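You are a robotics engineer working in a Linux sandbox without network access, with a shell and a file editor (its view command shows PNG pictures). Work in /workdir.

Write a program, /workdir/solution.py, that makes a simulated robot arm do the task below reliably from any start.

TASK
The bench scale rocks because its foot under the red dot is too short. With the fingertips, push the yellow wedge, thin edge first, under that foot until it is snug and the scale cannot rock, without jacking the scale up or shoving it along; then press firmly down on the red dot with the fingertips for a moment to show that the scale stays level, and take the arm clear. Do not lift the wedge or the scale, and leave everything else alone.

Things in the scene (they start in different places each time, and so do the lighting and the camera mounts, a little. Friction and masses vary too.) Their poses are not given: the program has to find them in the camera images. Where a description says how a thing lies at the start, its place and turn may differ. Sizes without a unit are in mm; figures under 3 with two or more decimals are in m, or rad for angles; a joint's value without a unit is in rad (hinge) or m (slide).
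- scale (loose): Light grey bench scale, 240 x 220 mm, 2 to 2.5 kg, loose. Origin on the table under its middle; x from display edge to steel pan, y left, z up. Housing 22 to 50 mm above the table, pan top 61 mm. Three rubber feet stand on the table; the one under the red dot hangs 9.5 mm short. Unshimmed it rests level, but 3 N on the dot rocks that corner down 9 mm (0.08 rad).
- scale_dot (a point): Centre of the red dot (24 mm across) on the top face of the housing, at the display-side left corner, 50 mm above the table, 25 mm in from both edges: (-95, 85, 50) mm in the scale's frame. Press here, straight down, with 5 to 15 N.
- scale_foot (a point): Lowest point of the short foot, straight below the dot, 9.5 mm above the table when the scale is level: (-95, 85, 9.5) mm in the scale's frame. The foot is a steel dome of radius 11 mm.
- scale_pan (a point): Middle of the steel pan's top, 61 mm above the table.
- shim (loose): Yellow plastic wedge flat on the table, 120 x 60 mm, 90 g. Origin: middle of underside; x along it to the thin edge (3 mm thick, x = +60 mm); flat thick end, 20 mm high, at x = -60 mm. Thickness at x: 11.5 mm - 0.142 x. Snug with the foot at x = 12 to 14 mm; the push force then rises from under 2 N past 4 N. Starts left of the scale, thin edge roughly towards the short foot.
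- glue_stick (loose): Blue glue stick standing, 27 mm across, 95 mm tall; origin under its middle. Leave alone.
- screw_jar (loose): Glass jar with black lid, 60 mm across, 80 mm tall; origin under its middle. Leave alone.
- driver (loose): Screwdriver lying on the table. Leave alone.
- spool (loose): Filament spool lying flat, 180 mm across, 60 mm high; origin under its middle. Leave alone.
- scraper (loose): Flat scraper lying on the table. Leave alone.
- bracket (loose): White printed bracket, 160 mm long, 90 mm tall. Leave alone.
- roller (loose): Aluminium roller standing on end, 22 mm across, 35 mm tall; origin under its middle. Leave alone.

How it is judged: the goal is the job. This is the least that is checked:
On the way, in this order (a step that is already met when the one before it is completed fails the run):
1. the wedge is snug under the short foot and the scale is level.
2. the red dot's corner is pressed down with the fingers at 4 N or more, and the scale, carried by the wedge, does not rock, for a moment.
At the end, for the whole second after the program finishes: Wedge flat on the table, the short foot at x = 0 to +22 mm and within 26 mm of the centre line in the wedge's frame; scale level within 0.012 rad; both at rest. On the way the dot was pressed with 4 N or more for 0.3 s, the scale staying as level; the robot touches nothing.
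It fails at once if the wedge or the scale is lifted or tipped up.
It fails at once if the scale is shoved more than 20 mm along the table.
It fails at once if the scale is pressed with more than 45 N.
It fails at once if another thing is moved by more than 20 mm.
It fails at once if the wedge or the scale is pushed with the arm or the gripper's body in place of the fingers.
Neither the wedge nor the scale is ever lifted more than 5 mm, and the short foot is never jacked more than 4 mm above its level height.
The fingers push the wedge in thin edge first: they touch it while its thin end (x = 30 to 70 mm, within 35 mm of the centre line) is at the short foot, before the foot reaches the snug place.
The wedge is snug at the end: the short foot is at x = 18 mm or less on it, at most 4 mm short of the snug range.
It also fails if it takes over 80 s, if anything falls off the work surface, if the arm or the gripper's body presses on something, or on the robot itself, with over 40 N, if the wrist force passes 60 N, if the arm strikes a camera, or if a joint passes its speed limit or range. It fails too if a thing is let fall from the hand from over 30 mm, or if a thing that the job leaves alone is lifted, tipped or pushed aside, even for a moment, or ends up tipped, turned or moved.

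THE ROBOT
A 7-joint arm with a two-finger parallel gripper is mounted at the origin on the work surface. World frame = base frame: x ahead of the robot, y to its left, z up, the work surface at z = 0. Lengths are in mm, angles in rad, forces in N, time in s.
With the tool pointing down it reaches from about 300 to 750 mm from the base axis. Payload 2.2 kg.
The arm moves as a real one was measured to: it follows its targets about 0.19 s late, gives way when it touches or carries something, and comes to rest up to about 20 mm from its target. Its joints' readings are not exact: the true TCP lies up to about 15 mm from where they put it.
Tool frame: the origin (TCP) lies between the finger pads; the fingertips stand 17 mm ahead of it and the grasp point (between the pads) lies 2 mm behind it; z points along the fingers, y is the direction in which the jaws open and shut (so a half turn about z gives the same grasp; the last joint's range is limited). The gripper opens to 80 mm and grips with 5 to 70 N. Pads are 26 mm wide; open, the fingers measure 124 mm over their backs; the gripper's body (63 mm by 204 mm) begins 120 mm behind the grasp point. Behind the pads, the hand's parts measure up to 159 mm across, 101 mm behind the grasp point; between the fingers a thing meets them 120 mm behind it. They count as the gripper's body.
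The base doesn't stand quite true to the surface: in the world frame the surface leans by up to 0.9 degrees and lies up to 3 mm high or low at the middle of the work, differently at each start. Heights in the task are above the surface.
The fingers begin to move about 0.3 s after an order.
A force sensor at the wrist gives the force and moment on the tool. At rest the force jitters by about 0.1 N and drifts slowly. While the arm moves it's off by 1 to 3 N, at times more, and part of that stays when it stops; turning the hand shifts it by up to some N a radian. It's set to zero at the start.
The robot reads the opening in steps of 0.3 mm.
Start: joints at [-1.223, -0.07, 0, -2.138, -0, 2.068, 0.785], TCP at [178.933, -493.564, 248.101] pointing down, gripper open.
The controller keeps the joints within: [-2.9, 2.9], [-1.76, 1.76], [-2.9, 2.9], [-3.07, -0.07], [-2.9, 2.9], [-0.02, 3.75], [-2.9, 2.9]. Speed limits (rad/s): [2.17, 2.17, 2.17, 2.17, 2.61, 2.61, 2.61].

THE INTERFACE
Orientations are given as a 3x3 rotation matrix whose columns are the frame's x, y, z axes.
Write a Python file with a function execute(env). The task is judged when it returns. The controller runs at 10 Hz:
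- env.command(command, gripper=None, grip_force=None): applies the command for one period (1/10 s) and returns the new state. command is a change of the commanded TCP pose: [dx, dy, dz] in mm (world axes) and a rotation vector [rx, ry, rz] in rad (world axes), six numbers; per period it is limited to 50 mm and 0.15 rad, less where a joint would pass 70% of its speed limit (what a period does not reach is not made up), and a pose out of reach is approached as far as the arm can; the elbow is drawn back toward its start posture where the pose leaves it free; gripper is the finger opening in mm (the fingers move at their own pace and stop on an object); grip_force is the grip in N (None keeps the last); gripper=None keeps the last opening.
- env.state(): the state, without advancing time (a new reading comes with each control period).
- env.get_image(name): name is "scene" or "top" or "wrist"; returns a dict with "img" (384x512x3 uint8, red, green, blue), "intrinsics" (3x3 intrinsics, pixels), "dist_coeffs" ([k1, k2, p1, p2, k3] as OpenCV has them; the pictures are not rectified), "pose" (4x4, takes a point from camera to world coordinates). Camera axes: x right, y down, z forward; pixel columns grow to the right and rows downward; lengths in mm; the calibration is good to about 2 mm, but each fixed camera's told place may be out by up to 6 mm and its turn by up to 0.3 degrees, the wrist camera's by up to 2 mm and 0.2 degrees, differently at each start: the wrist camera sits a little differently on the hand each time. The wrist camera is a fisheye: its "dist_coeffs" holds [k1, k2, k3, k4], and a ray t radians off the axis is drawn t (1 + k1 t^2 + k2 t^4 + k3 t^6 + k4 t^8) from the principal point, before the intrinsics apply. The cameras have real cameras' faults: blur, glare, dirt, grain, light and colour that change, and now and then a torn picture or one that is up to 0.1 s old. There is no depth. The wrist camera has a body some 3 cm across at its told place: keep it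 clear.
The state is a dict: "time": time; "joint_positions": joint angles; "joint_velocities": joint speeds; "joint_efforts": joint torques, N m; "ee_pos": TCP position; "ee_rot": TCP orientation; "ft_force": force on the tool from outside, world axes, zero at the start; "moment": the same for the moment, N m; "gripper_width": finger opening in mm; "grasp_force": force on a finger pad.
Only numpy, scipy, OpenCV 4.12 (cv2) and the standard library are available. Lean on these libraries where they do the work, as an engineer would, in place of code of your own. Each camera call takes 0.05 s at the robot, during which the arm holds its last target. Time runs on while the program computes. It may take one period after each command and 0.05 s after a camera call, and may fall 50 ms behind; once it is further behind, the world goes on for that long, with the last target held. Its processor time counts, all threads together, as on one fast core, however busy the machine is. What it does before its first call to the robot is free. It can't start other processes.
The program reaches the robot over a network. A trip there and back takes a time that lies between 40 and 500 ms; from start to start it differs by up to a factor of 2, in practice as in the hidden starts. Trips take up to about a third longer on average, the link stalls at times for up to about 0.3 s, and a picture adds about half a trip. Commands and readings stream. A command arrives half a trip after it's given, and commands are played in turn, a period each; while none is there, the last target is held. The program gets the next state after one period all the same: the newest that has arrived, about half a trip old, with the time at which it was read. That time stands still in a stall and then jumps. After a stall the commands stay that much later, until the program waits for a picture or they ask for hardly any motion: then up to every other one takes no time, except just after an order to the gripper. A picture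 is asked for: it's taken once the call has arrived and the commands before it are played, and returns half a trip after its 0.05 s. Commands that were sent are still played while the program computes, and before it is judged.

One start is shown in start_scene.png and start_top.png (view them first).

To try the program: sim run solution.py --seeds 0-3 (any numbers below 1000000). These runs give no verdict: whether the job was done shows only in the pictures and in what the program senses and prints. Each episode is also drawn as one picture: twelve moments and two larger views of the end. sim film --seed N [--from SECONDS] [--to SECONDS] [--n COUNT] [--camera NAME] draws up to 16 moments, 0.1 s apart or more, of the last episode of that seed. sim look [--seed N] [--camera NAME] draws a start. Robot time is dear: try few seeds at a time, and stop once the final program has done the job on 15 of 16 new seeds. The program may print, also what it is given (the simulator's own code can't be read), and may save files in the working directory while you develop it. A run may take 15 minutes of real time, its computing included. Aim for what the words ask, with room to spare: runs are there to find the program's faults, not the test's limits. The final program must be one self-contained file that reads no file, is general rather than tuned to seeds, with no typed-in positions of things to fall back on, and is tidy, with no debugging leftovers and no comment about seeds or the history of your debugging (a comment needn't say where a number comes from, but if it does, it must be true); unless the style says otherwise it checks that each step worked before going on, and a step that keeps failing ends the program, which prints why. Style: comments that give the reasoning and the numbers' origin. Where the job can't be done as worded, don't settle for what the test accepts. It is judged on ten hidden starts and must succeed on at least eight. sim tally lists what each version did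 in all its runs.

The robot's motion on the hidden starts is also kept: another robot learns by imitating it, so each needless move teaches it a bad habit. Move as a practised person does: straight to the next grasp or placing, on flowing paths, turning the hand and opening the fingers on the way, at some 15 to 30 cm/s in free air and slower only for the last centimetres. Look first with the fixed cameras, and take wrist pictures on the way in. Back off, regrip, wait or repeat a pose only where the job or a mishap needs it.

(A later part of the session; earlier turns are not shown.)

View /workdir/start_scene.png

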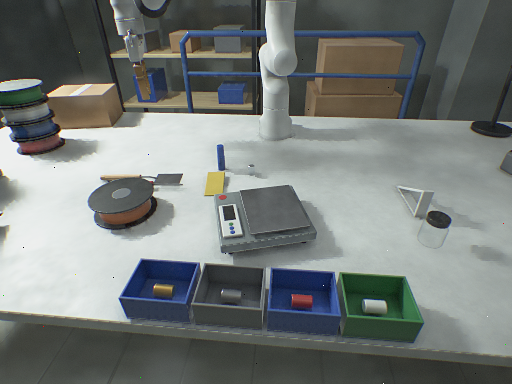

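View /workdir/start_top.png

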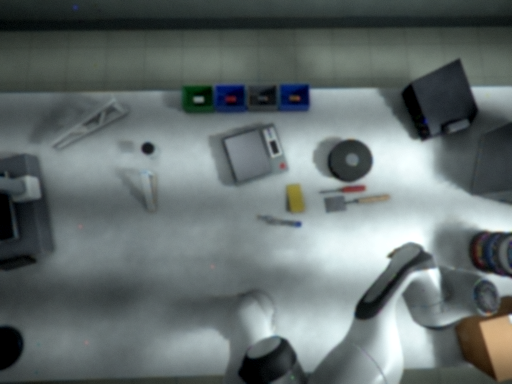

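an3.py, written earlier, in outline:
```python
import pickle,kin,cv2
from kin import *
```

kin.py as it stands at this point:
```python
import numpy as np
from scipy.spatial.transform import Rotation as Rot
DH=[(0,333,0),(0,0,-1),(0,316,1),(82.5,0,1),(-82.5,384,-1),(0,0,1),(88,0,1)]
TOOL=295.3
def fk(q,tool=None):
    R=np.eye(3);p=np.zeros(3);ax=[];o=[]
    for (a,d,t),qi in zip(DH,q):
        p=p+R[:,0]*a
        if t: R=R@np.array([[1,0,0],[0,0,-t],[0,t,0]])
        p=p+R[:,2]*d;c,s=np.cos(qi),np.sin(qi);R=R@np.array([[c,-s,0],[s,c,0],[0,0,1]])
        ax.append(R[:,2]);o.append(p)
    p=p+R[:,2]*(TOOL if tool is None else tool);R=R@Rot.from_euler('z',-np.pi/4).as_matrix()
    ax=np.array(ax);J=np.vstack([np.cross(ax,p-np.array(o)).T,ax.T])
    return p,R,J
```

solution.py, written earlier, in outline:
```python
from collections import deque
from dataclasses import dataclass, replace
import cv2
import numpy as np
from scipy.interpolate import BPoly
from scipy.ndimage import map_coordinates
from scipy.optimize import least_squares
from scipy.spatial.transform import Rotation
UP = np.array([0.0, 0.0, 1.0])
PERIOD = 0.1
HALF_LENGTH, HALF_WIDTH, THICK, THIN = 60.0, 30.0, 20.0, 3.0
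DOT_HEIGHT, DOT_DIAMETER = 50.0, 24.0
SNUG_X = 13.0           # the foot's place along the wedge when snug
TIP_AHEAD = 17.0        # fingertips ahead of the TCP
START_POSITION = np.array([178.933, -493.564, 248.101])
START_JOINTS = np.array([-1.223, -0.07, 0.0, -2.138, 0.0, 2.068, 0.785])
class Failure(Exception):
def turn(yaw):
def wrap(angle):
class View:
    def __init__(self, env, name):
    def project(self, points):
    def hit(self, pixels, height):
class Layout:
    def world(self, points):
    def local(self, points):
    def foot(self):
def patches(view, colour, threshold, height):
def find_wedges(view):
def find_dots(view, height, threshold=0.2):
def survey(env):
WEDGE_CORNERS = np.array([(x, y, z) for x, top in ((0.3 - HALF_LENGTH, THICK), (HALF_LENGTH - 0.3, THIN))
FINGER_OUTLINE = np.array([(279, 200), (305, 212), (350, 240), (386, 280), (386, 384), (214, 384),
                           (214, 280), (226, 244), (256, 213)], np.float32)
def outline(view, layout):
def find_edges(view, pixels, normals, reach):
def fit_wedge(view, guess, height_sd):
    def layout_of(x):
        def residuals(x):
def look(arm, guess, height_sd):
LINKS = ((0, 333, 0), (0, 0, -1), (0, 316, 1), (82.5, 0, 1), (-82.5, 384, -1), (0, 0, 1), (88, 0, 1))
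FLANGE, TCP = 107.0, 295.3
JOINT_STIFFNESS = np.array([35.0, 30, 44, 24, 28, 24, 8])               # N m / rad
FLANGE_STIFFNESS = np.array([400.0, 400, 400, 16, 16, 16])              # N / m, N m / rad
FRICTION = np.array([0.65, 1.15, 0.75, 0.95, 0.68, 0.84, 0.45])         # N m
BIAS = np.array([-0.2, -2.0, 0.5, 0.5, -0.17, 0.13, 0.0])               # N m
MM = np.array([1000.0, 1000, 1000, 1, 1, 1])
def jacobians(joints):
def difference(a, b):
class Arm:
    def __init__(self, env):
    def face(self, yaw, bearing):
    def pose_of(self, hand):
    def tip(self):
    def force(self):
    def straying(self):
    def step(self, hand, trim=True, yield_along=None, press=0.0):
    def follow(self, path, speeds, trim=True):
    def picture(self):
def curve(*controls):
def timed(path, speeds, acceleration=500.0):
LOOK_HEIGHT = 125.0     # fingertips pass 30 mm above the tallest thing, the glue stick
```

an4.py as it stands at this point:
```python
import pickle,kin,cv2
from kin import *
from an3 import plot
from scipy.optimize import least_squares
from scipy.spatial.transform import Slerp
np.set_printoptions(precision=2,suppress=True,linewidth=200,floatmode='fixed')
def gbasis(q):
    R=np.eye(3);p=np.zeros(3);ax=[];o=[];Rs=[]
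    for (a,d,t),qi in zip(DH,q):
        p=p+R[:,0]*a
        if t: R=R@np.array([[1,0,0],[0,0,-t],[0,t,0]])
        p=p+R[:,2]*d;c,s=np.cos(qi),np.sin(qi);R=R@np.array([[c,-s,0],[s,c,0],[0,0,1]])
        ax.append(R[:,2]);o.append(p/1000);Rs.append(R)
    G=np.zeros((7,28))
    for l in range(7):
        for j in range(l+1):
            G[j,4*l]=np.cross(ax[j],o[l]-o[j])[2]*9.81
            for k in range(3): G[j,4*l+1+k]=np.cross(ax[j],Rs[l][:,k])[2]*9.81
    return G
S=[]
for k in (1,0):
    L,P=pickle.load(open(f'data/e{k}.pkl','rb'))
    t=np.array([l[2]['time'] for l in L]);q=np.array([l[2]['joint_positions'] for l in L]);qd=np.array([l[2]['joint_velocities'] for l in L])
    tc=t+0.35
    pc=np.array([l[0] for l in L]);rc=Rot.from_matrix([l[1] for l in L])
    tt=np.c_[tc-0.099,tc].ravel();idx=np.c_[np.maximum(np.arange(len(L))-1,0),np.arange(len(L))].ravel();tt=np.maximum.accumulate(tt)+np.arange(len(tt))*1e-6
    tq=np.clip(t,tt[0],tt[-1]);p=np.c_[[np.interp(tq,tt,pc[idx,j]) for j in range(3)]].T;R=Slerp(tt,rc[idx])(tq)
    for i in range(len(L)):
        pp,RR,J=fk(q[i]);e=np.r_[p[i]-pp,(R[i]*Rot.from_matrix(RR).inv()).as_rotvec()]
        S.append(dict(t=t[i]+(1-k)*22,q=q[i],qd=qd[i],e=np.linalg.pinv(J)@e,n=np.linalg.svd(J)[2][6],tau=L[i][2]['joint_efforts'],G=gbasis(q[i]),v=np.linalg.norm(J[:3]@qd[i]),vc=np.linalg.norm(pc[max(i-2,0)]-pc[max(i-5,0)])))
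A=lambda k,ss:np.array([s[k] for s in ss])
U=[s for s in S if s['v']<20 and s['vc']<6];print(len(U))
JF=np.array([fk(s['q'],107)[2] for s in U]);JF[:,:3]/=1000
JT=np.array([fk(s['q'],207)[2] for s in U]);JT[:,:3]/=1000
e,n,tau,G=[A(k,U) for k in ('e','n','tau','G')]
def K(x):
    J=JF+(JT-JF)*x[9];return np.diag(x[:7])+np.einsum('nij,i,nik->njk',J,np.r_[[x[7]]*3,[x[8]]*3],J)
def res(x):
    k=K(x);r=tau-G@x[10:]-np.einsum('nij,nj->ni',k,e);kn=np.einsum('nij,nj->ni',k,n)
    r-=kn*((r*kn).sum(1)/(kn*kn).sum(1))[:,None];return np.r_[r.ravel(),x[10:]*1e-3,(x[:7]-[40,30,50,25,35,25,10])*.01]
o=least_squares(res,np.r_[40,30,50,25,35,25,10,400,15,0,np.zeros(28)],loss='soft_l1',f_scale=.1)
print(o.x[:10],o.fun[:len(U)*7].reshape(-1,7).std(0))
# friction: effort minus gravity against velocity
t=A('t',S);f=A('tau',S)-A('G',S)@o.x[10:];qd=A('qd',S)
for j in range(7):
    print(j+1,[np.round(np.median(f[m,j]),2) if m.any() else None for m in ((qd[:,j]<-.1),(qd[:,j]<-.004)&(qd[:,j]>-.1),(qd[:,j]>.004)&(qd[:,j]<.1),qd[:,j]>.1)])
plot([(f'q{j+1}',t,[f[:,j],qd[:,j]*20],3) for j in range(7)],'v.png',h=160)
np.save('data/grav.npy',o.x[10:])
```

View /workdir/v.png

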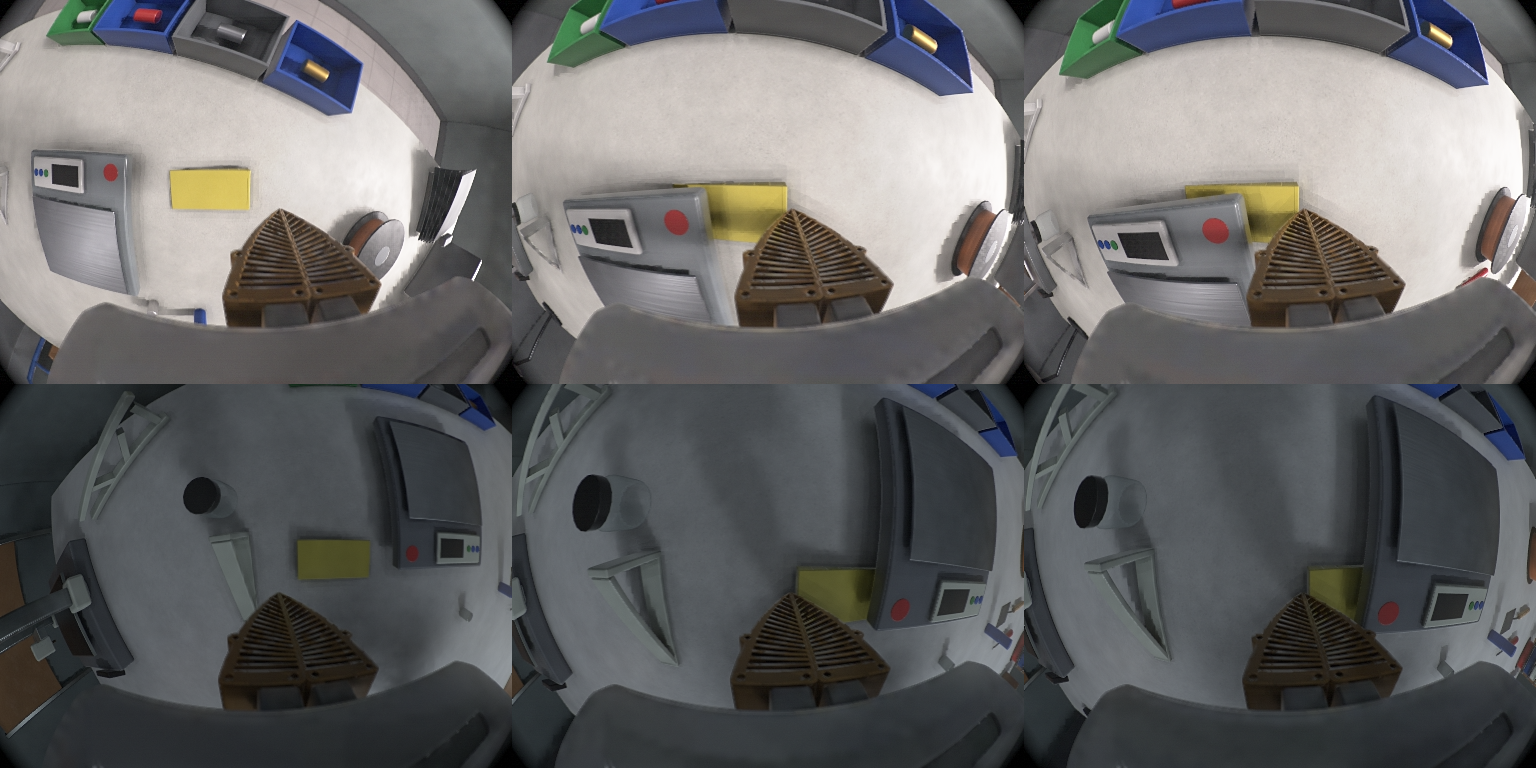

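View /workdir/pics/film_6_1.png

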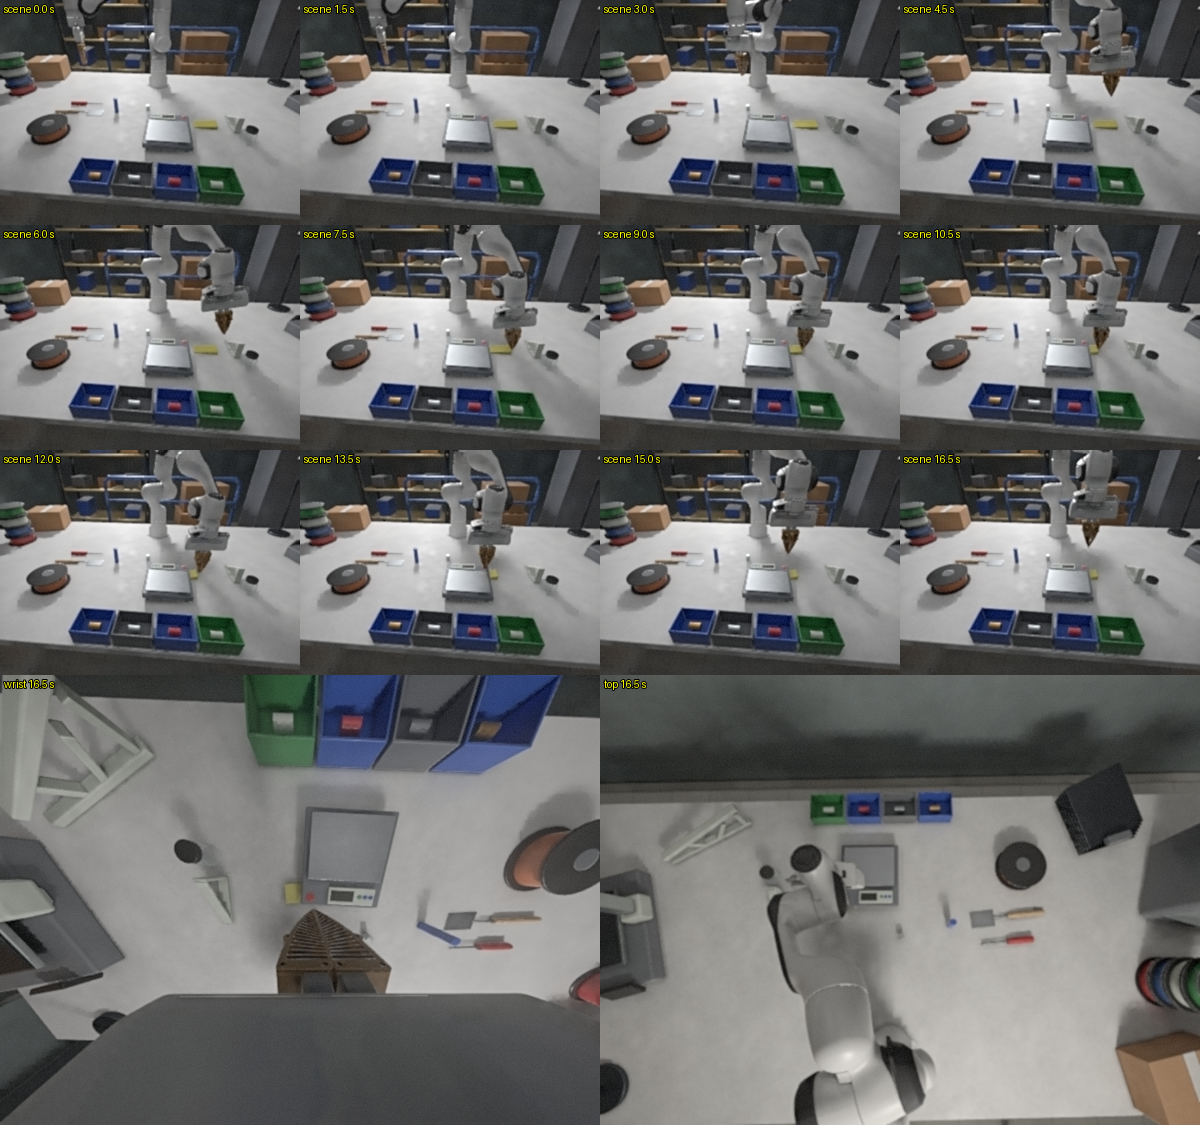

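```bash
cd /workdir; cat > an6.py <<'E'
import pickle,sys,numpy as np
from an3 import plot
from kin import *
from solution import FRICTION,BIAS
src=open('an4.py').read();exec(src[src.index('def gbasis'):src.index('S=[]')])
g=np.load('data/grav.npy');ser=[]
for f in sys.argv[1:]:
    L,P=pickle.load(open(f,'rb'));L=L[25:]
    t=np.arange(len(L)-4)/10+2.5
    q=np.array([l['s']['joint_positions'] for l in L])[4:];qd=np.array([l['s']['joint_velocities'] for l in L])[4:]
    tau=np.array([l['s']['joint_efforts']-gbasis(l['s']['joint_positions'])@g for l in L])[4:]
    sl=np.array([l['sl'] for l in L])[:-4]
    ser+=[(f'q{j+1} blue=actual fric, red=ff, green=vel',t,[(tau[:,j]-BIAS[j])/FRICTION[j],sl[:,j],qd[:,j]*20],2) for j in range(7)]
plot(ser,'v.png',h=110)
E
python3 an6.py data/r39178.pkl data/r75203.pkl
```

View /workdir/v.png

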